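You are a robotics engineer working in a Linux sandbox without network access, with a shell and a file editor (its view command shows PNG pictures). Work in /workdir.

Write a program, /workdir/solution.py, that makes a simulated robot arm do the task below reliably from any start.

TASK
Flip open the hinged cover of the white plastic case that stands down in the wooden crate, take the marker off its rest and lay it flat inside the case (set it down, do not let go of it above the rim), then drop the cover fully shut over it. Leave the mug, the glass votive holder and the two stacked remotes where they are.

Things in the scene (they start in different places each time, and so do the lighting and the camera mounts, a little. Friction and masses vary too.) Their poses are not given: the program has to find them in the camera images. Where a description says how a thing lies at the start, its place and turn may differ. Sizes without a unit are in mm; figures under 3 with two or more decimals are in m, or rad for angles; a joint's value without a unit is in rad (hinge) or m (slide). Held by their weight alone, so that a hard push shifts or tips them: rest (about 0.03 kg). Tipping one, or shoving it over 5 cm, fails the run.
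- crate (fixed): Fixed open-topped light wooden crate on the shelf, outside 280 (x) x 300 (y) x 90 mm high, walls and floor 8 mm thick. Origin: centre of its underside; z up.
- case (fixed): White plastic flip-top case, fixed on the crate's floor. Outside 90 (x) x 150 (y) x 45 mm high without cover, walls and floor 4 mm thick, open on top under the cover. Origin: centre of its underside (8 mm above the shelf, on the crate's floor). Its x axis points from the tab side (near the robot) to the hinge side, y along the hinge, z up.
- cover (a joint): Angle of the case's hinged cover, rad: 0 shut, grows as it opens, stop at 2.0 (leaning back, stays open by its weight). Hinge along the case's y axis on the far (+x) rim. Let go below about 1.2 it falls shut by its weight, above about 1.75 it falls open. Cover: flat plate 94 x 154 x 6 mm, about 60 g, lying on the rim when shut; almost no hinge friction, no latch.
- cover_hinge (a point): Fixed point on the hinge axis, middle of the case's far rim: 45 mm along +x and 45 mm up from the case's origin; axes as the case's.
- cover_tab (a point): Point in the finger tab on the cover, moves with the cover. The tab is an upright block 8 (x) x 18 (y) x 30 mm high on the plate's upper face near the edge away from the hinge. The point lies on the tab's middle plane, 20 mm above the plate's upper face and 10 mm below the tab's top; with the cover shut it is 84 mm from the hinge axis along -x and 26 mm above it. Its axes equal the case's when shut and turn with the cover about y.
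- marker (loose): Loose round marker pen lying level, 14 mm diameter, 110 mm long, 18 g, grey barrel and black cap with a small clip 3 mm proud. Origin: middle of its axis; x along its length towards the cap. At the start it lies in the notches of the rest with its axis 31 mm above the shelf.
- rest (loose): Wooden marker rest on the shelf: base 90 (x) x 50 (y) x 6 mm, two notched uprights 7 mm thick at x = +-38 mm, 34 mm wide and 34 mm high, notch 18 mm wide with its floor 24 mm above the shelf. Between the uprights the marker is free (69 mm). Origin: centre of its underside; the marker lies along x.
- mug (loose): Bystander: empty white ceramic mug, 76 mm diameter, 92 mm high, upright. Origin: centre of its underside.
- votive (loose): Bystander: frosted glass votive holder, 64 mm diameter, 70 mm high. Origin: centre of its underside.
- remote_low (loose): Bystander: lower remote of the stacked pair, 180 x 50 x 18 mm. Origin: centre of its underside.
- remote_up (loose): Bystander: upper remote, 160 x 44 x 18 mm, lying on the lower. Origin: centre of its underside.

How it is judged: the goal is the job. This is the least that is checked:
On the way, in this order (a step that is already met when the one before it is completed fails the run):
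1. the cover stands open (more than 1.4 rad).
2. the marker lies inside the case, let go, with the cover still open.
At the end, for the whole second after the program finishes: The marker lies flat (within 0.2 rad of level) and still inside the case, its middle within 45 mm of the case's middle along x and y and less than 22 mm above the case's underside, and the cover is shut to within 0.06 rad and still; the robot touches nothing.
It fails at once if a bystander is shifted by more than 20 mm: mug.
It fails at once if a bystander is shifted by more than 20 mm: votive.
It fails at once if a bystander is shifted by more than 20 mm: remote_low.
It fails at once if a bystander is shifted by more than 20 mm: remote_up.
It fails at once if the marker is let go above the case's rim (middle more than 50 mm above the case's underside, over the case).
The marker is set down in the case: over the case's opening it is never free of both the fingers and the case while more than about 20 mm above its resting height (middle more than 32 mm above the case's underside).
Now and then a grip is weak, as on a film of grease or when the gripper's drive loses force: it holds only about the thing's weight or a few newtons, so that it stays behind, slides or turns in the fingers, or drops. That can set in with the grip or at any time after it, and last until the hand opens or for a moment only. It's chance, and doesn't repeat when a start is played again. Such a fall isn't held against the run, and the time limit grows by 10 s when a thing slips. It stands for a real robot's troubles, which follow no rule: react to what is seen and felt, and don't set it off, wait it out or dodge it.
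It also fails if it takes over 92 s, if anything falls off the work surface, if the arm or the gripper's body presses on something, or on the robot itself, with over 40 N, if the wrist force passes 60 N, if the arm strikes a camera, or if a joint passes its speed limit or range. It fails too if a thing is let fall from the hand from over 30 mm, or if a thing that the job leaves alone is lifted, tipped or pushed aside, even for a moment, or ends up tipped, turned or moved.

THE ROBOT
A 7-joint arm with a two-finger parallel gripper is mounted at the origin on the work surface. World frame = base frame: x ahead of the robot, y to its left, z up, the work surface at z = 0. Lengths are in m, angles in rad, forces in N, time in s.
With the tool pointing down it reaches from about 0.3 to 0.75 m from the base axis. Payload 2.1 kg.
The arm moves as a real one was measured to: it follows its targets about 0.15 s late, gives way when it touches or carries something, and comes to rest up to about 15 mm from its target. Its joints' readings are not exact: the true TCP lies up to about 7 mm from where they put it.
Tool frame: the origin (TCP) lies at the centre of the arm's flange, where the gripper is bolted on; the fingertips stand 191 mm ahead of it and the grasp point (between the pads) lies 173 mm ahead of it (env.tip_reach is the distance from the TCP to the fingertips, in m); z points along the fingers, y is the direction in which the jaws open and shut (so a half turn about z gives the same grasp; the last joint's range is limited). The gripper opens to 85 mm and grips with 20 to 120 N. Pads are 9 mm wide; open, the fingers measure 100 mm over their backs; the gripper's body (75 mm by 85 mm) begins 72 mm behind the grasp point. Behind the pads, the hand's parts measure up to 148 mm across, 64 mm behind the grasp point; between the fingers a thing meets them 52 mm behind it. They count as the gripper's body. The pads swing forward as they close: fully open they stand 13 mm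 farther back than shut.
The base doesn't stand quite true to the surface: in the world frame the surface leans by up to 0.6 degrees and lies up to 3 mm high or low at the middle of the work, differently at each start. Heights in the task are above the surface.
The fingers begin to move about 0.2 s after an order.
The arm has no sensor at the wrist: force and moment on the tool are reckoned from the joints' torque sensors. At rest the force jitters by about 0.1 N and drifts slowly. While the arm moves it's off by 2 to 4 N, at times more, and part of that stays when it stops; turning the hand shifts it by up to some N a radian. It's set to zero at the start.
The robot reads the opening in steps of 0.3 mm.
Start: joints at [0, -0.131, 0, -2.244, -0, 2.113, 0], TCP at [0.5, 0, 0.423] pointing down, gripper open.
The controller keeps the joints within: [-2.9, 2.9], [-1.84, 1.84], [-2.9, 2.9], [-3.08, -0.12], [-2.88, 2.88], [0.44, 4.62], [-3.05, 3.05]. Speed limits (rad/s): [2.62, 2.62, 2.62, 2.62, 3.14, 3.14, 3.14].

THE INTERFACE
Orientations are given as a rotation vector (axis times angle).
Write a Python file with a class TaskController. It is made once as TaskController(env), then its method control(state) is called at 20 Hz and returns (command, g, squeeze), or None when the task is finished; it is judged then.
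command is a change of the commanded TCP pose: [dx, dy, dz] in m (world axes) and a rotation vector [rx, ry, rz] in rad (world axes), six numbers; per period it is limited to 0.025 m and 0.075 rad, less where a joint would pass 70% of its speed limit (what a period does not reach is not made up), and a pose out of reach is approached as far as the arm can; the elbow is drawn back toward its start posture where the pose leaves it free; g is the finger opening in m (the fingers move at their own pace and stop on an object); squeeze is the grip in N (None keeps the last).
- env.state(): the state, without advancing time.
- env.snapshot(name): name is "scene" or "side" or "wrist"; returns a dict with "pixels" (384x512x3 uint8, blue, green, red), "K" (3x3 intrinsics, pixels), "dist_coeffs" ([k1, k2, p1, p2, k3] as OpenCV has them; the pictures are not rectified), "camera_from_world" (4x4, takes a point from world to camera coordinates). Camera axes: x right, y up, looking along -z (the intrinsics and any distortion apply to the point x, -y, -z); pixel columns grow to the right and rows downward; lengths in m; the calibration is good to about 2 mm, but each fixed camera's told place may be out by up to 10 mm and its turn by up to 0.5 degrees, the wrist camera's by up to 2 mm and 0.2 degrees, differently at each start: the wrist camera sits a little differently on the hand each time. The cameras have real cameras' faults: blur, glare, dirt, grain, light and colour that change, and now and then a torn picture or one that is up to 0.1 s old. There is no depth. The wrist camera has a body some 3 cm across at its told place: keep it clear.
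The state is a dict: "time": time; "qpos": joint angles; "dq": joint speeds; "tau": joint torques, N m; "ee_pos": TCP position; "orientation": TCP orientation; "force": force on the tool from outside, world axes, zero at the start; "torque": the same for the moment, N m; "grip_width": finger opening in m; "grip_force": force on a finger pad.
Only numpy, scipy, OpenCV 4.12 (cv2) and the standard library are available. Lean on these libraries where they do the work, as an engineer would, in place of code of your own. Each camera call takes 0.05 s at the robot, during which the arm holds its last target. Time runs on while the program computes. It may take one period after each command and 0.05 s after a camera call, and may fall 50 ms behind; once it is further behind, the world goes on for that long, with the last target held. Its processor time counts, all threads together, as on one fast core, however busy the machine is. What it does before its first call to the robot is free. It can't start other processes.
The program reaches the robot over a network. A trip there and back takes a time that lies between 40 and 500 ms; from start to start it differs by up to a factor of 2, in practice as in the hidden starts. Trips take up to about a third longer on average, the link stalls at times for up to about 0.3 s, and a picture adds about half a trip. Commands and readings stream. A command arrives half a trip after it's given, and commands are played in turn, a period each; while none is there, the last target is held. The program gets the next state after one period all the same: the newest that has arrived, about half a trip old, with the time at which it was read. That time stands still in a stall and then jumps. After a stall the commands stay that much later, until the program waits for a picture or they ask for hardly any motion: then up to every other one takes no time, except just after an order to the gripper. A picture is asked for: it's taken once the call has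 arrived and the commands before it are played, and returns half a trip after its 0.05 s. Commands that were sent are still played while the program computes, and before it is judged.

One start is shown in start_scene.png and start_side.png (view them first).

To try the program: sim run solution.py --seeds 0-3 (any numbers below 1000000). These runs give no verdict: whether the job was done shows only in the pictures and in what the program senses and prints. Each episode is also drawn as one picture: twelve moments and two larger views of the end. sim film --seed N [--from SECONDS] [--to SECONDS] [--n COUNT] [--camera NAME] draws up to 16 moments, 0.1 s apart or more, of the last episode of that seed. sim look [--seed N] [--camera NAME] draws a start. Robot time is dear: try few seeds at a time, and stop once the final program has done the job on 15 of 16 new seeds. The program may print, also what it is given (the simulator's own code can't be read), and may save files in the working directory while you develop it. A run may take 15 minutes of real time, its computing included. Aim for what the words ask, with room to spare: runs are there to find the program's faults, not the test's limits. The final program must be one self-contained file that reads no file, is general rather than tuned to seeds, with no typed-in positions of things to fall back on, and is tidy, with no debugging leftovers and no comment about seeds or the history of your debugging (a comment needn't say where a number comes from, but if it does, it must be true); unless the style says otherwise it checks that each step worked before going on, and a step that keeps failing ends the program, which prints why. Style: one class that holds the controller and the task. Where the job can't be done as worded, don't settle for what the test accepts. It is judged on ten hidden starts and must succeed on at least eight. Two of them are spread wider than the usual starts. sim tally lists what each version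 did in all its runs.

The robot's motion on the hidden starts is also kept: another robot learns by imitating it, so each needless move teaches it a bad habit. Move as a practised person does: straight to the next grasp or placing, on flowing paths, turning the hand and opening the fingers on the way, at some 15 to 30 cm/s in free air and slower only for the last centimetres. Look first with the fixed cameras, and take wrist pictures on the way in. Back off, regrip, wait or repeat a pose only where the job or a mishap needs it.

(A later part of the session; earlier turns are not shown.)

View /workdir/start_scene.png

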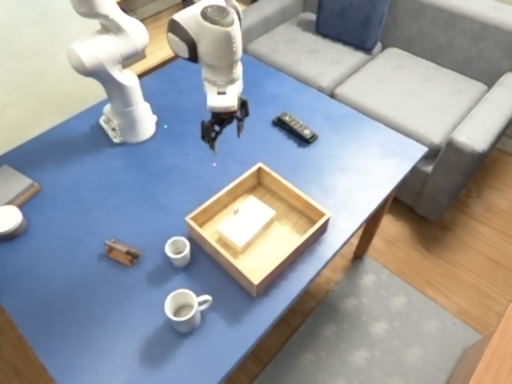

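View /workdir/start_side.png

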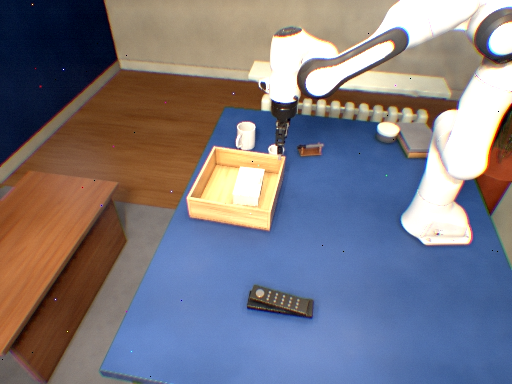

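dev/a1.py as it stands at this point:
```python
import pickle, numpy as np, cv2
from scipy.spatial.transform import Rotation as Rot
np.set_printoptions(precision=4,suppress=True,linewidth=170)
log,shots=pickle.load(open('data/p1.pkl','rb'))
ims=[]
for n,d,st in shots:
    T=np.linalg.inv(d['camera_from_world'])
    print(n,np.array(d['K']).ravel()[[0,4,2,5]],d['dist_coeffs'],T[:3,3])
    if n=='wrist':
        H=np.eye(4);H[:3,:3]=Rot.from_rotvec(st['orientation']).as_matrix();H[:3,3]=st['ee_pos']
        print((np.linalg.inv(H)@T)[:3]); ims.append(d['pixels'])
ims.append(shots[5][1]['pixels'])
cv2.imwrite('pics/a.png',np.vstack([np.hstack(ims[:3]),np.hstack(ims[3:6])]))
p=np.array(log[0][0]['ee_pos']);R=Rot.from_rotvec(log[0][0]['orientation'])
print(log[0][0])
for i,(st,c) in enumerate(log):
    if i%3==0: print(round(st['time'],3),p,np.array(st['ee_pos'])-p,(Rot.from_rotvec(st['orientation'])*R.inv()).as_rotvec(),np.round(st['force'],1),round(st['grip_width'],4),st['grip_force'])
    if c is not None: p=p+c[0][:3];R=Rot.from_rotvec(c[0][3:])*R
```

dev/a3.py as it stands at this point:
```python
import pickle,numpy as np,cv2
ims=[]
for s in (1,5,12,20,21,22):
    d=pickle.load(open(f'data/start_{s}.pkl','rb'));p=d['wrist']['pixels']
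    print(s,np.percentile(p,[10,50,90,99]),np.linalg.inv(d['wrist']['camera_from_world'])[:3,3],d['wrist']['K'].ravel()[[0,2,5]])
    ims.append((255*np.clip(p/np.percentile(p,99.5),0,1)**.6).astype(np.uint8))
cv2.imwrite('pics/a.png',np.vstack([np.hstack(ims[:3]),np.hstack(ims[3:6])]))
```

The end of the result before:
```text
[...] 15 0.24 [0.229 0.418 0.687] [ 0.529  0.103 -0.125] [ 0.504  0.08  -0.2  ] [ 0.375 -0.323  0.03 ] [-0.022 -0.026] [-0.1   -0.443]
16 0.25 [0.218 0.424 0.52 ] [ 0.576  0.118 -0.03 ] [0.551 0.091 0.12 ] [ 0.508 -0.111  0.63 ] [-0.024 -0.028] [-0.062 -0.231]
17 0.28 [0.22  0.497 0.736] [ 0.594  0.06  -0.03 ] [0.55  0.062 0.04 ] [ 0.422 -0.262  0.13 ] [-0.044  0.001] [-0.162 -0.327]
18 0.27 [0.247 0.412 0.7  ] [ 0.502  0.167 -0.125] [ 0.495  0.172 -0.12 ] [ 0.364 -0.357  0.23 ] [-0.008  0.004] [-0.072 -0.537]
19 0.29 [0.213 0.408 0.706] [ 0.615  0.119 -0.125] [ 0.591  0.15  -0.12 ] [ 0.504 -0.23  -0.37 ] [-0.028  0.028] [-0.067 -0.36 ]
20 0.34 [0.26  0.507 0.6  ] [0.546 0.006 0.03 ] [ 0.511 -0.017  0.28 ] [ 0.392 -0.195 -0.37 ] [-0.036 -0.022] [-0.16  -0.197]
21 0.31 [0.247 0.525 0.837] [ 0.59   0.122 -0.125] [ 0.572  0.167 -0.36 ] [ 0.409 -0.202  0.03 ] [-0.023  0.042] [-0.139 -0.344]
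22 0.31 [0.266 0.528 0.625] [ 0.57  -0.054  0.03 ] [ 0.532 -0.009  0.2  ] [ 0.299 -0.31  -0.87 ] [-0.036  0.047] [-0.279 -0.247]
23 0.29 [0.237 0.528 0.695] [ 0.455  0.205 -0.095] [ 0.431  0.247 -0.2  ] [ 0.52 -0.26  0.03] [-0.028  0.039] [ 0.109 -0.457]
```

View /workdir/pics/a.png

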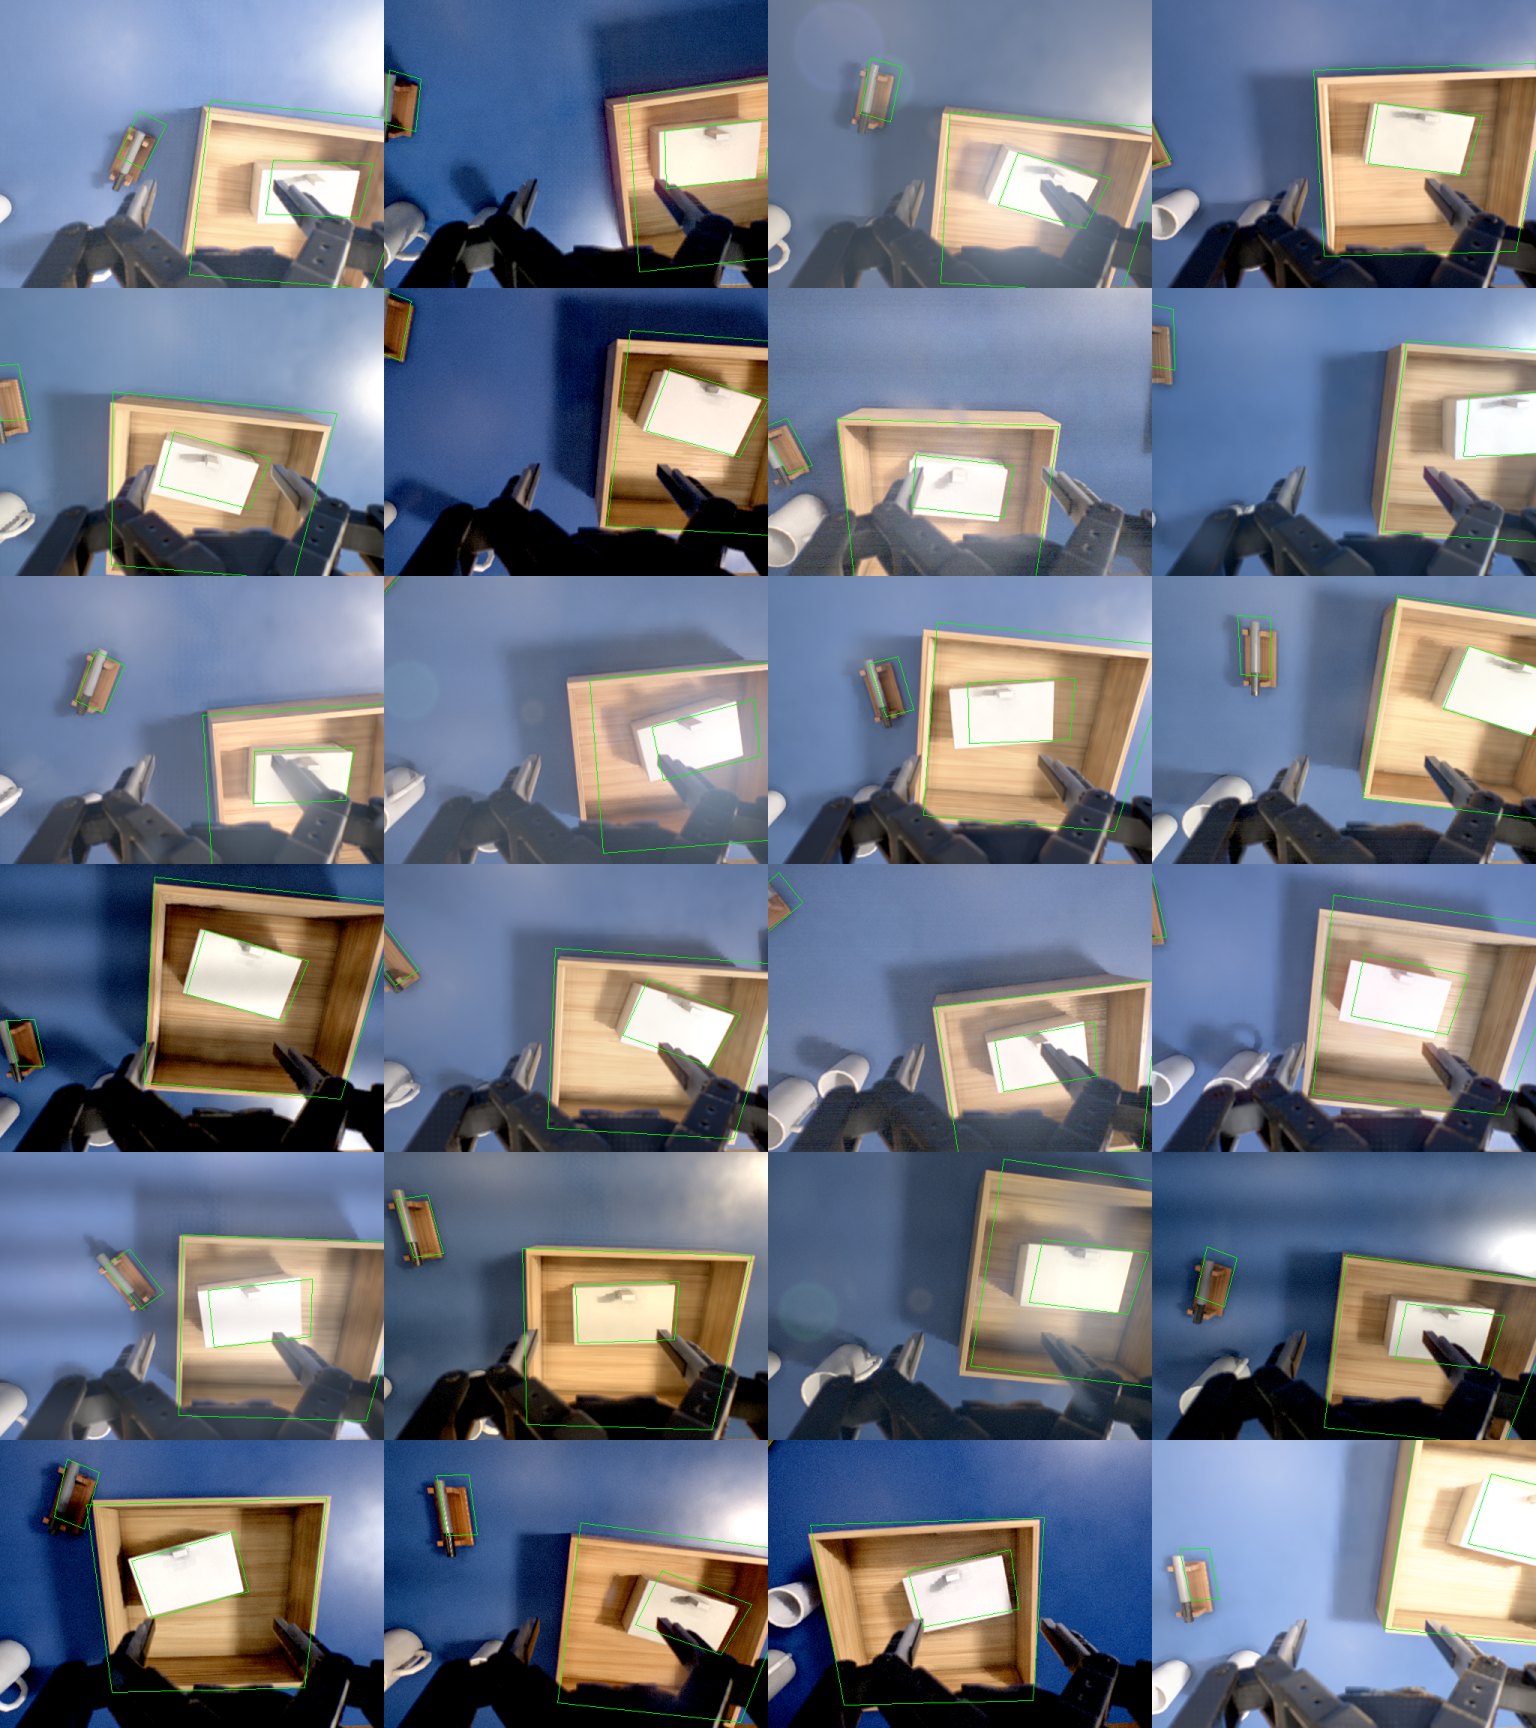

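```bash
cd /workdir; cat > solution.py <<'E'
"""Open the case's cover, lay the marker in the case, and shut the cover again.

Poses of things are [x, y, z, yaw]. Poses of the hand are [x, y, z, yaw, pitch, roll] of the point
between the fingertips, all angles being zero when the hand points straight down as at the start.
"""
from types import SimpleNamespace

import cv2
import numpy as np
from scipy.ndimage import gaussian_filter1d, map_coordinates
from scipy.optimize import least_squares
from scipy.spatial.transform import Rotation

PERIOD = 0.05
DOWN = Rotation.from_rotvec([np.pi, 0, 0])
UP = np.array([0, 0, 1.0, 0, 0, 0])

# The things. Pairs are half sizes along x and y; heights are above the work surface.
CRATE, CRATE_TOP, CRATE_WALL = np.array([0.140, 0.150]), 0.090, 0.008
CASE, CASE_TOP, CASE_FLOOR, CASE_WALL = np.array([0.045, 0.075]), 0.053, 0.012, 0.004
COVER, COVER_TOP = np.array([0.047, 0.077]), 0.059
HINGE = np.array([0.045, 0, CASE_TOP - COVER_TOP])   # from the middle of the shut cover's top
TAB, TAB_WIDTH = np.array([-0.084, 0, 0.026]), 0.018  # from the hinge
MARKER_HALF, MARKER_RADIUS, MARKER_ON_REST = 0.055, 0.007, 0.031

# One finger's outline: height above the tip, inner and outer side beyond the pad's face, half depth.
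FINGER = np.array([[0.000, 0.000, 0.008, 0.005],
                   [0.036, 0.000, 0.012, 0.008],
                   [0.052, -0.004, 0.022, 0.014],
                   [0.072, -0.008, 0.034, 0.018]])

SPEED, TURN_RATE = 0.30, 1.35     # peak values in free air
TAB_DEPTH, MARKER_DEPTH = 0.010, 0.008  # how far the tips reach past the point they grip
TAB_JAWS, MARKER_JAWS = 0.040, 0.032
OPEN_ANGLE, DROP_ANGLE = 1.93, 0.18
TRAVEL_HEIGHT = 0.165             # clears the open cover
TRIES = 4


def turn(yaw):
    c, s = np.cos(yaw), np.sin(yaw)
    return np.array([[c, -s, 0], [s, c, 0], [0, 0, 1]])


def place(pose, points):
    """Points given in a thing's frame, in the world."""
    return np.asarray(points, float) @ turn(pose[3]).T + pose[:3]


def block(hx, hy, z0, z1):
    return np.array([[x, y, z] for x in (-hx, hx) for y in (-hy, hy) for z in (z0, z1)])


def nearest_half_turn(yaw, to):
    return to + (yaw - to + np.pi / 2) % np.pi - np.pi / 2


def attitude(hand):
    return Rotation.from_euler("ZYX", hand[3:])


def ease(u):
    """Progress of a move: speeds up smoothly, cruises, slows down; peak rate 1.5."""
    u = min(max(u, 0.0), 1.0)
    if u > 0.5:
        return 1 - ease(1 - u)
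    return 0.75 * (u - np.sin(3 * np.pi * u) / (3 * np.pi)) if u < 1 / 3 else 1.5 * u - 0.25


class TaskController:
    def __init__(self, env):
        cv2.setNumThreads(1)
        self.env = env
        self.state = env.state()
        self.clock = self.state["time"]
        self.plan = self.hand()          # where the hand should be now
        self.goal = self.plan.copy()     # where it will be once the running moves are over
        self.moves = []
        self.bias = np.zeros(6)          # added to the plan to cancel the arm's standing error
        self.free = True                 # the bias is learnt only while the hand touches nothing
        self.sent = [(self.clock - 1, self.plan.copy())]
        self.jaws, self.squeeze = 0.085, 20.0
        self.steps = self.task()

    def control(self, state):
        self.state = state
        self.clock = max(self.clock + PERIOD, state["time"])
        try:
            next(self.steps)
        except StopIteration:
            return None
        except RuntimeError as why:
            print(f"Stopped: {why}")
            return None
        return self.next_command(), self.jaws, self.squeeze

    # ------------------------------------------------------------------ the task

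    def task(self):
        self.survey()
        yield from self.open_cover()
        yield from self.stow_marker()
        yield from self.shut_cover()
        print("Done: the marker lies in the shut case.")

    def open_cover(self):
        for _ in range(TRIES):
            yield from self.travel(self.tab_pose(0) + 0.06 * UP, self.goal[2])
            self.jaws = 0.085
            yield from self.finish(0.1)
            if not (yield from self.sight_cover()):
                raise RuntimeError("the shut cover is not to be seen")
            if (yield from self.swing_cover(0, OPEN_ANGLE)):
                return
            print("The tab slipped while the cover was being opened.")
        raise RuntimeError("the cover could not be opened")

    def stow_marker(self):
        yield from self.travel(np.r_[self.marker[:2], 0.105, nearest_half_turn(self.marker[3], self.goal[3]), 0, 0], TRAVEL_HEIGHT)
        self.jaws = 0.06
        yield from self.finish(0.1)
        self.marker = self.find_marker(self.look("wrist"), self.marker, 0.045)
        grasp = np.r_[self.marker[:3], nearest_half_turn(self.marker[3], self.goal[3]), 0, 0] - MARKER_DEPTH * UP
        self.jaws = MARKER_JAWS
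        yield from self.descend(grasp)
        self.look("wrist")
        if not (yield from self.grip(2 * MARKER_RADIUS, 30.0)):
            raise RuntimeError("no marker")
        self.look("wrist")
        self.free = True
        spot = np.r_[place(self.case, [-0.005, 0, CASE_FLOOR - COVER_TOP]), nearest_half_turn(self.case[3] + np.pi / 2, self.goal[3]), 0, 0]
        yield from self.travel(spot + 0.07 * UP, 0.125)
        yield from self.finish(-0.2)
        yield from self.touch_down(spot)
        self.look("wrist"); self.look("scene"); self.look("side")
        yield from self.release(0.028)
        self.shift((TRAVEL_HEIGHT - self.goal[2]) * UP)
        yield from self.finish()
        self.look("wrist")

    def shut_cover(self):
        self.jaws = TAB_JAWS
        yield from self.travel(self.tab_pose(2.0) + 0.04 * UP, TRAVEL_HEIGHT)
        yield from self.finish(-0.2)
        ok = yield from self.swing_cover(2.0, DROP_ANGLE)
        self.jaws = 0.085
        self.move(self.tab_pose(0) + 0.07 * UP)
        yield from self.finish(0.1)
        print(ok, (yield from self.sight_cover()))

    def tab_pose(self, angle):
        """The hand's pose that pinches the tab's sides, so that the tab pivots between the pads."""
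        point = place(self.case, HINGE + Rotation.from_rotvec([0, angle, 0]).apply(TAB))
        lean = -np.clip((np.hypot(*point[:2]) - 0.70) * 4, 0, 0.3)   # gains reach far from the base
        return np.r_[point - [0, 0, TAB_DEPTH], self.case[3], lean, 0]

    def swing_cover(self, start, end):
        """Take the tab at one angle of the cover and let it go at another. True if it held all the way."""
        self.jaws = TAB_JAWS
        yield from self.descend(self.tab_pose(start))
        held = yield from self.grip(TAB_WIDTH, 20.0)
        if held:
            origin = self.tab_pose(start)
            self.follow(lambda s: self.tab_pose(start + s * (end - start)) - origin, 1.7)
            held = yield from self.finish(0.2, lambda: self.holds(TAB_WIDTH))
        yield from self.release(TAB_JAWS)
        return held

    def sight_cover(self):
        for _ in range(3):
            case = self.find_cover(self.look("wrist"), self.case)
            if case is not None:
                self.case = case
                return True
            yield
        return False

    # ------------------------------------------------------------------ motion

    def hand(self):
        """The hand's measured pose."""
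        tool = Rotation.from_rotvec(self.state["orientation"])
        tips = self.state["ee_pos"] + tool.apply([0, 0, self.env.tip_reach])
        return np.r_[tips, (tool * DOWN.inv()).as_euler("ZYX")]

    def next_command(self):
        """Advance the running moves, which add up and so blend into each other, by one period."""
        for move in self.moves:
            move.time += PERIOD
        self.moves = [m for m in self.moves if m.time < m.duration - 1e-9]
        self.plan = self.goal + sum(m.path(ease(m.time / m.duration)) - m.path(1.0) for m in self.moves)
        if self.free:
            self.learn_bias()
        last, target = self.sent[-1][1], self.plan + self.bias
        step = target - last
        step /= max(1.0, np.linalg.norm(step[:3]) / 0.02, np.linalg.norm(step[3:]) / 0.073)
        target = last + step
        self.sent = self.sent[-40:] + [(self.clock, target)]
        before, after = attitude(last), attitude(target)
        arm = [0, 0, self.env.tip_reach]
        return np.r_[step[:3] + after.apply(arm) - before.apply(arm), (after * before.inv()).as_rotvec()]

    def learn_bias(self):
        """Compare the hand with what it was told a lag ago, along the axes on which that was steady."""
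        times, poses = map(np.array, zip(*self.sent))
        asked = self.state["time"] - np.array([0.4, 0.3, 0.2, 0.1])
        past = poses[np.maximum(np.searchsorted(times, asked) - 1, 0)]
        error = past[1:3].mean(0) - self.hand()
        error[3:] -= np.clip(error[3:], -0.03, 0.03)     # a small standing turn does no harm
        trust = 1 / (1 + (np.ptp(past, axis=0) / np.repeat([0.004, 0.03], 3)) ** 4)
        self.bias += 0.2 * trust * (error - self.bias)
        self.bias[:3] = np.clip(self.bias[:3], -0.025, 0.025)

    def follow(self, path, duration, delay=0.0):
        """Add a move; path(s) is its displacement at progress s from 0 to 1."""
        self.moves.append(SimpleNamespace(path=path, duration=duration, time=-delay))
        self.goal = self.goal + path(1.0)

    @staticmethod
    def time_for(change, speed=SPEED):
        length = np.linalg.norm(change[:3])
        return max(1.5 * length / speed, 1.5 * np.linalg.norm(change[3:]) / TURN_RATE, 2.2 * np.sqrt(length), 0.2)

    def shift(self, change, duration=None, delay=0.0):
        self.follow(lambda s: s * change, duration or self.time_for(change), delay)

    def move(self, pose):
        self.shift(pose - self.goal)

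    def travel(self, pose, height):
        """Start a rounded path to pose: up to height, across, and down."""
        height = max(height, pose[2], self.goal[2])
        rise, fall = (height - self.goal[2]) * UP, (pose[2] - height) * UP
        across = (pose - self.goal) * (1 - UP)
        wait = 0.55 * self.time_for(rise) if rise[2] > 0.005 else 0.0
        self.shift(rise)
        self.shift(across, delay=wait)
        self.shift(fall, delay=max(0.0, wait + self.time_for(across) - 0.8 * self.time_for(fall)))
        return
        yield

    def finish(self, extra=0.0, fine=None):
        """Play the moves until `extra` seconds after their end. Brakes and gives False if fine() fails."""
        left = max((m.duration - m.time for m in self.moves), default=0.0)
        for _ in range(round((left + extra) / PERIOD)):
            if fine and not fine():
                self.halt()
                return False
            yield
        return True

    def halt(self):
        self.moves, self.goal = [], self.plan.copy()

    def descend(self, pose):
        """Line up over pose, go down to it and wait until the hand is there."""
        change = pose - self.goal
        self.shift(change * (1 - UP))
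        self.shift(change * UP, max(self.time_for(change * UP, 0.15), self.time_for(change * (1 - UP)) + 0.3))
        yield from self.finish()
        for _ in range(30):
            error = self.hand() - pose
            if np.abs(error[:3]).max() < 0.0015:
                break
            yield

    def touch_down(self, pose):
        """Lower the hand towards pose until it meets something."""
        self.move(pose + 0.010 * UP)
        yield from self.finish(-0.15)
        self.shift(-0.022 * UP, 1.2)
        forces = []
        for _ in range(34):
            yield
            forces.append(self.state["force"][2])
            self.free = self.hand()[2] > pose[2] + 0.008
            if not self.free and forces[-1] - np.median(forces) > 4.0:
                break
        self.halt()

    def holds(self, width):
        return abs(self.state["grip_width"] - width) < 0.006

    def grip(self, width, squeeze):
        """Close the fingers; True if they come to rest on something of that width."""
        self.jaws, self.squeeze, self.free = 0.0, squeeze, False
        widths = {}
        for _ in range(40):
            yield
            widths[self.state["time"]] = self.state["grip_width"]
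            recent = list(widths.values())[-3:]
            if len(recent) == 3 and np.ptp(recent) < 0.0007 and recent[-1] < width + 0.006:
                break
        return self.holds(width)

    def release(self, jaws):
        self.jaws = jaws
        for _ in range(30):
            yield
            if self.state["grip_width"] > jaws - 0.008:
                break
        self.free = True

    # ------------------------------------------------------------------ pictures

    def look(self, camera):
        shot = self.env.snapshot(camera)
        self.state = self.env.state()
        return self.develop(shot, self.state if camera == "wrist" else None)

    def develop(self, shot, state=None):
        """An undistorted picture of standard brightness; with a state, the hand is masked out."""
        K, T, pixels = np.asarray(shot["K"], float), np.asarray(shot["camera_from_world"]), shot["pixels"]
        image = cv2.undistort(pixels.astype(np.float32), K, np.asarray(shot["dist_coeffs"], float))
        image /= max(np.percentile(pixels[::4, ::4], 99), 8)
        valid = np.zeros(pixels.shape[:2], np.uint8)
        valid[5:-5, 5:-5] = 1
        view = SimpleNamespace(image=image, valid=valid, eye=np.linalg.inv(T)[:3, 3],
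                               P=K @ np.diag([1.0, -1, -1]) @ T[:3])
        if state is not None:
            hand = self.hand()
            for part in self.hand_parts(state["grip_width"]):
                self.hide(valid, view, attitude(hand).apply(part) + hand[:3])
            view.valid = cv2.erode(valid, np.ones((11, 11), np.uint8))
        return view

    @staticmethod
    def hand_parts(width):
        """The corners of convex pieces that make up the hand, z up from the tips of the shut fingers."""
        back = 0.013 * (width / 0.085) ** 3
        rings = [[[x, width / 2 + y, z + back] for x in (-depth, depth) for y in (inner, outer)]
                 for z, inner, outer, depth in FINGER]
        rings.append([[x, y, 0.112] for x in (-0.018, 0.018) for y in (0.0, 0.064 + 0.1 * width)])
        finger = [np.array(a + b) for a, b in zip(rings, rings[1:])]
        return finger + [part * [1, -1, 1] for part in finger] + [block(0.024, 0.04, 0.088, 0.112)]

    @staticmethod
    def project(view, points):
        h = points @ view.P[:, :3].T + view.P[:, 3]
        return h[..., :2] / h[..., 2:]

    def hide(self, mask, view, points):
        cv2.fillConvexPoly(mask, cv2.convexHull(np.round(self.project(view, points)).astype(np.int32)), 0)

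    @staticmethod
    def scan(layers, centre, reach, size, step, yaws, score):
        """Best score and pose of a flat pattern of radius `size`, on the level plane through centre.

        layers are (view, feature image, mask). score(*boxes) gets one function per layer:
        box(x0, x1, y0, y1) gives, for every place at once, the feature's mean over that rectangle
        of the pattern's frame and the share of the rectangle that is not masked.
        """
        n, m = int(reach / step), int(size / step) + 1
        stacks = [(view, np.dstack([np.atleast_3d(feature) * mask[..., None], mask]).astype(np.float32))
                  for view, feature, mask in layers]

        def boxes(view, stack, plane):
            top = cv2.warpPerspective(stack, view.P @ plane, (2 * (n + m),) * 2,
                                      flags=cv2.INTER_LINEAR | cv2.WARP_INVERSE_MAP)
            total, k = cv2.integral(top, sdepth=cv2.CV_32F), 2 * n + 1

            def box(*sides):
                a, b, c, d = (m + round(side / step) for side in sides)
                s = total[d:d + k, b:b + k] - total[c:c + k, b:b + k] - total[d:d + k, a:a + k] + total[c:c + k, a:a + k]
                return s[..., :-1] / (s[..., -1:] + 0.05), s[..., -1] / ((b - a) * (d - c))
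            return box

        best = (-np.inf, None)
        for yaw in yaws:
            R = turn(yaw)
            corner = centre - R @ [1, 1, 0] * (n + m - 0.5) * step
            plane = np.vstack([np.c_[R[:, :2] * step, corner], [0, 0, 1]])
            scores = score(*(boxes(view, stack, plane) for view, stack in stacks))
            j, i = np.unravel_index(np.argmax(scores), scores.shape)
            if scores[j, i] > best[0]:
                best = (scores[j, i], np.r_[centre + R @ [i - n, j - n, 0] * step, yaw])
        return best

    @staticmethod
    def outline(half, band, contrast=1.0, fuse=np.mean):
        """Score of a rectangle that is higher in the feature just inside each side than just outside."""
        hx, hy = half
        sides = [((hx - band, hx, -hy, hy), (hx, hx + band, -hy, hy)),
                 ((-hx, band - hx, -hy, hy), (-hx - band, -hx, -hy, hy)),
                 ((-hx, hx, hy - band, hy), (-hx, hx, hy, hy + band)),
                 ((-hx, hx, -hy, band - hy), (-hx, hx, -hy - band, -hy))]

        def step(box, inner, outer):
            (a, seen_a), (b, seen_b) = box(*inner), box(*outer)
            return np.tanh((a - b)[..., 0] / contrast) * np.minimum(1, 3 * np.minimum(seen_a, seen_b))
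        return lambda *boxes: np.mean([fuse([step(box, *side) for box in boxes], 0) for side in sides], 0)

    def warmth(self, view):
        """0 for the blue work surface, 1 for wood, whatever the colour of the light."""
        image = cv2.GaussianBlur(view.image, (0, 0), 1)
        hue = np.log((image[..., 2] + 0.05) / (image[..., 0] + 0.05))
        workspace = np.mgrid[0.25:0.75:0.02, -0.45:0.45:0.02, 0:1].reshape(3, -1).T
        seen = map_coordinates(hue, self.project(view, workspace).T[::-1], order=0, cval=np.nan)
        low, high = np.nanpercentile(seen, [35, 93])
        return np.clip((hue - low) / (high - low), 0, 1)

    @staticmethod
    def whiteness(view):
        return np.minimum(view.image[..., 0], view.image[..., 2])

    def survey(self):
        """Find the crate, the case and the marker's rest to a centimetre or two with the fixed cameras."""
        views = [self.look("scene"), self.look("side")]
        wood = [(view, self.warmth(view), view.valid) for view in views]
        _, crate = self.scan(wood, np.array([0.55, 0, CRATE_TOP]), 0.4, 0.18, 0.01, np.arange(-0.75, 0.8, 0.125),
                             self.outline(CRATE, 0.03, fuse=np.max))
        crate_score, crate = self.scan(wood, crate[:3], 0.03, 0.17, 0.004, crate[3] + np.arange(-0.09, 0.1, 0.03),
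                                       self.outline(CRATE, 0.012, fuse=np.max))
        inside, around = [], []
        for view, warm, valid in wood:
            outside = np.ones_like(valid)
            self.hide(outside, view, place(crate, block(*CRATE, 0, 0)))
            white = self.whiteness(view)
            low, high = np.percentile(white[outside == 0], [30, 97])
            inside.append((view, np.clip((white - low) / (high - low + 1e-6), 0, 1), 1 - outside))
            self.hide(outside, view, place(crate, block(*(CRATE + 0.012), -CRATE_TOP, 0.005)))
            around.append((view, warm, valid * outside))
        case_score, case = self.scan(inside, np.r_[crate[:2], COVER_TOP], 0.09, 0.1, 0.004, np.arange(-1, 1.01, 0.08),
                                     self.outline(COVER, 0.016, fuse=np.max))

        def island(box):
            middle, seen = box(-0.045, 0.045, -0.025, 0.025)
            ring = [box(*r)[0] for r in ((0.055, 0.08, -0.05, 0.05), (-0.08, -0.055, -0.05, 0.05),
                                         (-0.06, 0.06, 0.035, 0.06), (-0.06, 0.06, -0.06, -0.035))]
            return np.maximum(0, middle - (np.mean(ring, 0) + np.max(ring, 0)) / 2)[..., 0] * seen
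        _, rest = self.scan(around, np.array([0.5, 0, 0.012]), 0.5, 0.085, 0.01, np.arange(-1.5, 1.6, 0.52),
                            lambda scene, side: island(scene) + 0.5 * island(side))
        rest_score, rest = self.scan(around[:1], rest[:3], 0.03, 0.085, 0.003, np.arange(-1.57, 1.57, 0.1), island)
        self.scores = crate_score, case_score, rest_score
        self.crate, self.case, self.marker = crate, case, np.r_[rest[:2], MARKER_ON_REST, rest[3]]

    def fit_edges(self, view, feature, pose, edges, spread):
        """Refine a pose on a thing's edges; gives the pose and, per edge, the share of it that agrees.

        edges(pose) lists (start, end, inward point) in the world. A one-channel feature is taken
        to be higher inside the thing. spread is the standard deviation of the given pose.
        """
        feature, prior = np.atleast_3d(feature), pose
        counts = [max(1, round(np.linalg.norm(np.diff(self.project(view, np.array(e[:2])), axis=0)) / 12))
                  for e in edges(pose)]
        owner = np.repeat(np.arange(len(counts)), counts)
        share = np.concatenate([(np.arange(n) + 0.5) / n for n in counts])[:, None]

        def pieces(pose):
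            a, b, inward = self.project(view, np.array(edges(pose)))[owner].transpose(1, 0, 2)
            return a + share * (b - a), (b - a) / np.array(counts)[owner, None], inward

        for window in (5.0, 2.5, 1.5):
            middle, along, inward = pieces(pose)
            normal = along[:, ::-1] * [1, -1] / np.linalg.norm(along, axis=1, keepdims=True)
            normal *= np.sign(np.sum((inward - middle) * normal, 1, keepdims=True))
            offsets = np.arange(-8, 8.01, 0.25)
            grid = (middle[:, None, None] + offsets[:, None, None] * normal[:, None, None]
                    + np.linspace(-0.45, 0.45, 9)[:, None] * along[:, None, None]).astype(np.float32)
            flat = grid.reshape(len(middle), -1, 2)
            profile = cv2.remap(feature, flat, None, cv2.INTER_LINEAR).reshape(*grid.shape[:3], -1).mean(2)
            seen = cv2.remap(view.valid, flat, None, cv2.INTER_NEAREST).reshape(grid.shape[:3])[:, 24:41].all((1, 2))
            slope = 4 * gaussian_filter1d(profile, 3, axis=1, order=1)
            slope = slope[..., 0] if feature.shape[2] == 1 else np.linalg.norm(slope, axis=2)
            peaks = (slope >= np.roll(slope, 1, 1)) & (slope > np.roll(slope, -1, 1))
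            merit = slope * peaks * np.exp(-0.5 * (offsets / window) ** 2)
            found = middle + offsets[merit.argmax(1), None] * normal
            used = seen & (merit.max(1) > 0.008)

            def misfit(pose):
                return np.sum((pieces(pose)[0] - found) * normal, 1)

            def residuals(pose):
                miss = misfit(pose)[used] / 0.6
                return np.r_[np.sign(miss) * np.sqrt(np.log1p(miss ** 2)), (pose - prior) / spread]
            pose = least_squares(residuals, pose, x_scale=0.001, method="lm", max_nfev=40).x
        agrees = used & (np.abs(misfit(pose)) < 1.2)
        return pose, np.bincount(owner, agrees) / counts

    def find_cover(self, view, guess):
        """The shut cover's pose from a wrist picture, or None."""
        white = self.whiteness(view)
        layer = [(view, white, view.valid)]
        _, pose = self.scan(layer, guess[:3], 0.04, 0.09, 0.002, guess[3] + np.arange(-0.16, 0.17, 0.04),
                            self.outline(COVER, 0.006, 0.25))
        corners = block(*COVER, 0, 0)[[0, 2, 6, 4]]
        sides = np.array([[0.96 * a + 0.04 * b, 0.04 * a + 0.96 * b, [0, 0, 0]]
                          for a, b in zip(corners, np.roll(corners, -1, 0))])
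        pose, agree = self.fit_edges(view, white, pose, lambda pose: place(pose, sides), [0.01, 0.01, 0.005, 0.1])
        self.agree = agree
        return pose if agree.mean() > 0.4 else None

    @staticmethod
    def marker_score(box):
        """A dark cap and a lighter barrel, each unlike what lies to both sides and beyond its end."""
        def part(x0, x1, end):
            inside, seen = box(x0, x1, -0.004, 0.004)
            return inside, seen, [box(x0, x1, 0.008, 0.014)[0], box(x0, x1, -0.014, -0.008)[0], box(*end, -0.004, 0.004)[0]]
        cap, cap_seen, by_cap = part(0.026, 0.052, (0.058, 0.064))
        barrel, barrel_seen, by_barrel = part(-0.052, 0.016, (-0.064, -0.058))
        darker = [np.tanh((b - cap).mean(2) / 0.5) for b in by_cap]
        unlike = [np.tanh(np.std(b - barrel, axis=2) / 0.15 + np.abs((b - barrel).mean(2)) / 0.8) for b in by_barrel]
        lighter = np.tanh((barrel - cap).mean(2) / 0.5)
        cues = np.clip([np.minimum(*darker[:2]), darker[2], np.minimum(*unlike[:2]), unlike[2], lighter], 0.02, 1)
        return np.exp(np.log(cues).mean(0) - np.std(barrel, axis=2) / 0.4) * np.minimum(cap_seen, barrel_seen)

    def find_marker(self, view, guess, reach):
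        """The marker's pose from a wrist picture, or None."""
        layer = [(view, np.log(view.image + 0.04), view.valid)]
        _, pose = self.scan(layer, guess[:3], reach, 0.066, 0.002, np.arange(0, 2 * np.pi, np.pi / 24), self.marker_score)
        self.mscore = _

        def edges(pose):
            eye = (view.eye - pose[:3]) @ turn(pose[3])
            up = eye * [0, 1, 1] / np.hypot(*eye[1:])
            side, axis = np.cross(up, [1, 0, 0]), np.array([1.0, 0, 0])
            lines = [[-0.05 * axis + s * side, 0.05 * axis + s * side] for s in (-MARKER_RADIUS, MARKER_RADIUS)]
            for end in (-MARKER_HALF, MARKER_HALF):
                rim = end * axis + up * 0.0067 * (-1 if eye[0] / end > 1 else 1)
                lines += [[rim - 0.003 * side, rim + 0.003 * side]] * 3
            return place(pose, [line + [np.zeros(3)] for line in lines])
        pose, agree = self.fit_edges(view, np.sqrt(view.image), pose, edges, [0.01, 0.01, 0.004, 0.2])
        self.agree = agree
        return pose
E
cat > dev/t2.py <<'E'
import sys,pickle,time; sys.path.insert(0,'.')
from solution import *
np.set_printoptions(precision=4,suppress=True,linewidth=190)
st0=pickle.load(open('data/p1.pkl','rb'))[0][0][0]
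class Env:
    tip_reach=.1914
    def __init__(s,d): s.d=d
    def state(s): return st0
    def snapshot(s,n): return s.d[n]
ims=[]
for s in range(24):
    c=TaskController(Env(pickle.load(open(f'data/start_{s}.pkl','rb')))); t=time.time(); c.survey(); t1=time.time()
    v=c.look('wrist'); t2=time.time(); case=c.find_cover(v,c.case); ag=c.agree; t3=time.time(); m=c.find_marker(v,c.marker,.045); t4=time.time()
    print(s,np.diff([t,t1,t2,t3,t4]).round(2),np.round(c.scores,2),None if case is None else case-c.case,ag.round(1),m-c.marker,round(c.mscore,2),c.agree.round(1)[[0,1,2,5]])
    im=(255*np.clip(v.image,0,1)**.7).astype(np.uint8)
    cv2.drawContours(im,cv2.findContours(v.valid,cv2.RETR_LIST,cv2.CHAIN_APPROX_NONE)[0],-1,(0,0,255))
    for p,h in((c.crate,CRATE),(case,COVER),(m,(.055,.007))):
        if p is not None: cv2.polylines(im,[np.round(c.project(v,place(p,block(*h,0,0)[[0,2,6,4]]))).astype(np.int32)],True,(0,255,0),1)
    ims.append(cv2.resize(im,None,fx=.75,fy=.75,interpolation=cv2.INTER_AREA))
cv2.imwrite('pics/a.png',np.vstack([np.hstack(ims[i:i+4]) for i in range(0,24,4)]))
E
OMP_NUM_THREADS=1 python3 dev/t2.py
```

View /workdir/pics/a.png

```text
0 [0.43 0.02 0.07 0.54] [0.3  0.62 0.72] [ 0.0102 -0.0122 -0.0034  0.0333] [1.  0.5 0.  0.6] [ 0.0326 -0.0202 -0.0004  6.265 ] 0.78 [0.5 0.8 1.  1. ]
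1 [0.32 0.02 0.07 0.44] [0.38 0.56 0.69] [ 0.0088 -0.0053 -0.0096 -0.0137] [1.  0.5 0.6 0.7] [-0.0017  0.0185 -0.0047  3.5368] 0.89 [0.4 0.5 1.  1. ]
2 [0.33 0.02 0.1  0.5 ] [0.33 0.58 0.65] [-0.0062 -0.0206 -0.0045  0.0302] [1.  0.2 0.1 1. ] [ 0.0146 -0.0153 -0.0028  6.2928] 0.5 [0.7 0.9 1.  1. ]
3 [0.32 0.02 0.07 0.43] [0.36 0.6  0.55] [ 0.0067 -0.0061 -0.0083 -0.0081] [1.  1.  0.9 1. ] [ 0.0233  0.0414 -0.0002  2.7764] 0.48 [0.5 0.  1.  0. ]
4 [0.32 0.02 0.07 0.39] [0.31 0.59 0.7 ] [ 0.0088 -0.0141 -0.0027  0.0132] [1.  0.6 0.  0.3] [ 0.015   0.0262 -0.0001  5.764 ] 0.51 [0.3 0.5 0.  0. ]
5 [0.34 0.01 0.08 0.47] [0.37 0.54 0.59] [ 0.0055 -0.0031 -0.008  -0.0002] [1.  0.9 1.  1. ] [0.0162 0.0356 0.     3.4086] 0.7 [0.4 0.8 0.  0. ]
6 [0.37 0.02 0.11 0.4 ] [0.3  0.62 0.57] None [1.  0.6 0.  0. ] [-0.0196  0.0275 -0.0009  0.1748] 0.46 [0.3 0.3 0.  1. ]
7 [0.34 0.02 0.06 0.37] [0.36 0.64 0.71] [-0.0019 -0.0116 -0.001   0.0558] [0.6 0.  0.7 1. ] [ 0.0179  0.0288 -0.0002  0.3286] 0.45 [0.4 0.2 0.  0. ]
8 [0.34 0.02 0.08 0.49] [0.43 0.61 0.65] None [0.6 0.4 0.  0.4] [-0.002  -0.0068 -0.0026  6.265 ] 0.68 [0.7 0.4 1.  1. ]
9 [0.38 0.01 0.06 0.26] [0.42 0.59 0.66] [ 0.0047 -0.0282 -0.0098  0.0289] [1.  1.  0.4 1. ] [0.0538 0.0253 0.     3.6189] 0.04 [0. 0. 0. 0.]
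10 [0.35 0.02 0.08 0.39] [0.43 0.6  0.67] [ 0.0066 -0.0258 -0.0038  0.042 ] [1. 1. 1. 1.] [-0.0059  0.0088 -0.0003  5.7258] 0.74 [0.6 0.3 0.  0. ]
11 [0.35 0.02 0.06 0.52] [0.3  0.57 0.71] [-0.0058 -0.0027 -0.0111 -0.0306] [0.5 0.  1.  1. ] [ 0.0222  0.0274 -0.0003  5.7806] 0.67 [0.6 0.1 0.  1. ]
12 [0.33 0.02 0.08 0.48] [0.43 0.59 0.65] [ 0.0003 -0.0031 -0.0038  0.0041] [1. 1. 1. 1.] [0.0041 0.0223 0.0025 5.5811] 0.95 [0.8 0.7 1.  1. ]
13 [0.32 0.01 0.07 0.36] [0.35 0.57 0.67] [ 0.0088 -0.005  -0.0052 -0.0246] [1.  0.8 0.3 1. ] [0.0033 0.0271 0.0002 5.3622] 0.7 [0.1 0.3 0.  0. ]
14 [0.35 0.02 0.06 0.37] [0.4  0.6  0.66] [ 0.0047 -0.0185 -0.0065  0.0386] [1.  0.6 0.  0.4] [0.0136 0.0263 0.     4.0034] 0.41 [0.5 0.  0.  0. ]
15 [0.38 0.02 0.06 0.41] [0.4  0.56 0.69] [ 0.0129 -0.0204 -0.005  -0.0019] [1.  1.  0.9 1. ] [0.0483 0.0243 0.0009 2.9846] 0.21 [0.1 0.  0.  0. ]
16 [0.32 0.02 0.07 0.4 ] [0.32 0.61 0.52] [-0.0008 -0.0148 -0.0017  0.03  ] [1.  1.  0.6 1. ] [ 0.001  -0.0143  0.0036  0.0005] 0.64 [0.9 1.  1.  1. ]
17 [0.3  0.01 0.06 0.45] [0.35 0.59 0.74] [ 0.005  -0.0087 -0.0014 -0.0116] [1.  0.7 0.8 1. ] [0.0122 0.0307 0.0002 3.5581] 0.75 [0.4 0.4 0.  1. ]
18 [0.33 0.01 0.08 0.25] [0.41 0.59 0.7 ] [ 0.005  -0.0155 -0.0055  0.0463] [0.8 1.  1.  1. ] [0.     0.0622 0.     0.4554] 0.0 [0. 0. 0. 0.]
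19 [0.34 0.02 0.1  0.42] [0.34 0.62 0.71] [-0.006  -0.0113 -0.0062  0.0241] [1.  0.7 0.3 1. ] [ 0.0233 -0.0199 -0.0075  6.3139] 0.83 [0.8 1.  1.  1. ]
20 [0.32 0.01 0.06 0.49] [0.41 0.63 0.6 ] [-0.0014 -0.0065 -0.0006 -0.0134] [1.  1.  0.9 0.8] [ 0.0075 -0.0094  0.0003  6.292 ] 0.85 [0.6 0.9 1.  1. ]
21 [0.32 0.02 0.09 0.45] [0.38 0.58 0.84] [ 0.0134 -0.0116 -0.0071  0.0625] [1.  0.5 0.2 1. ] [ 0.0044 -0.019  -0.0066  5.8623] 0.87 [0.6 0.4 1.  1. ]
22 [0.28 0.01 0.06 0.32] [0.41 0.64 0.62] [ 0.0109 -0.014  -0.0047  0.0336] [1.  1.  0.9 0.5] [ 0.0372  0.0473 -0.0001  2.6025] 0.01 [0.5 0.  0.  0. ]
23 [0.29 0.01 0.07 0.43] [0.44 0.59 0.69] [ 0.0047 -0.0126 -0.0013  0.0382] [0.4 0.  0.7 1. ] [ 0.0282  0.0161 -0.0007  5.3051] 0.59 [0.2 0.  0.  1. ]
```

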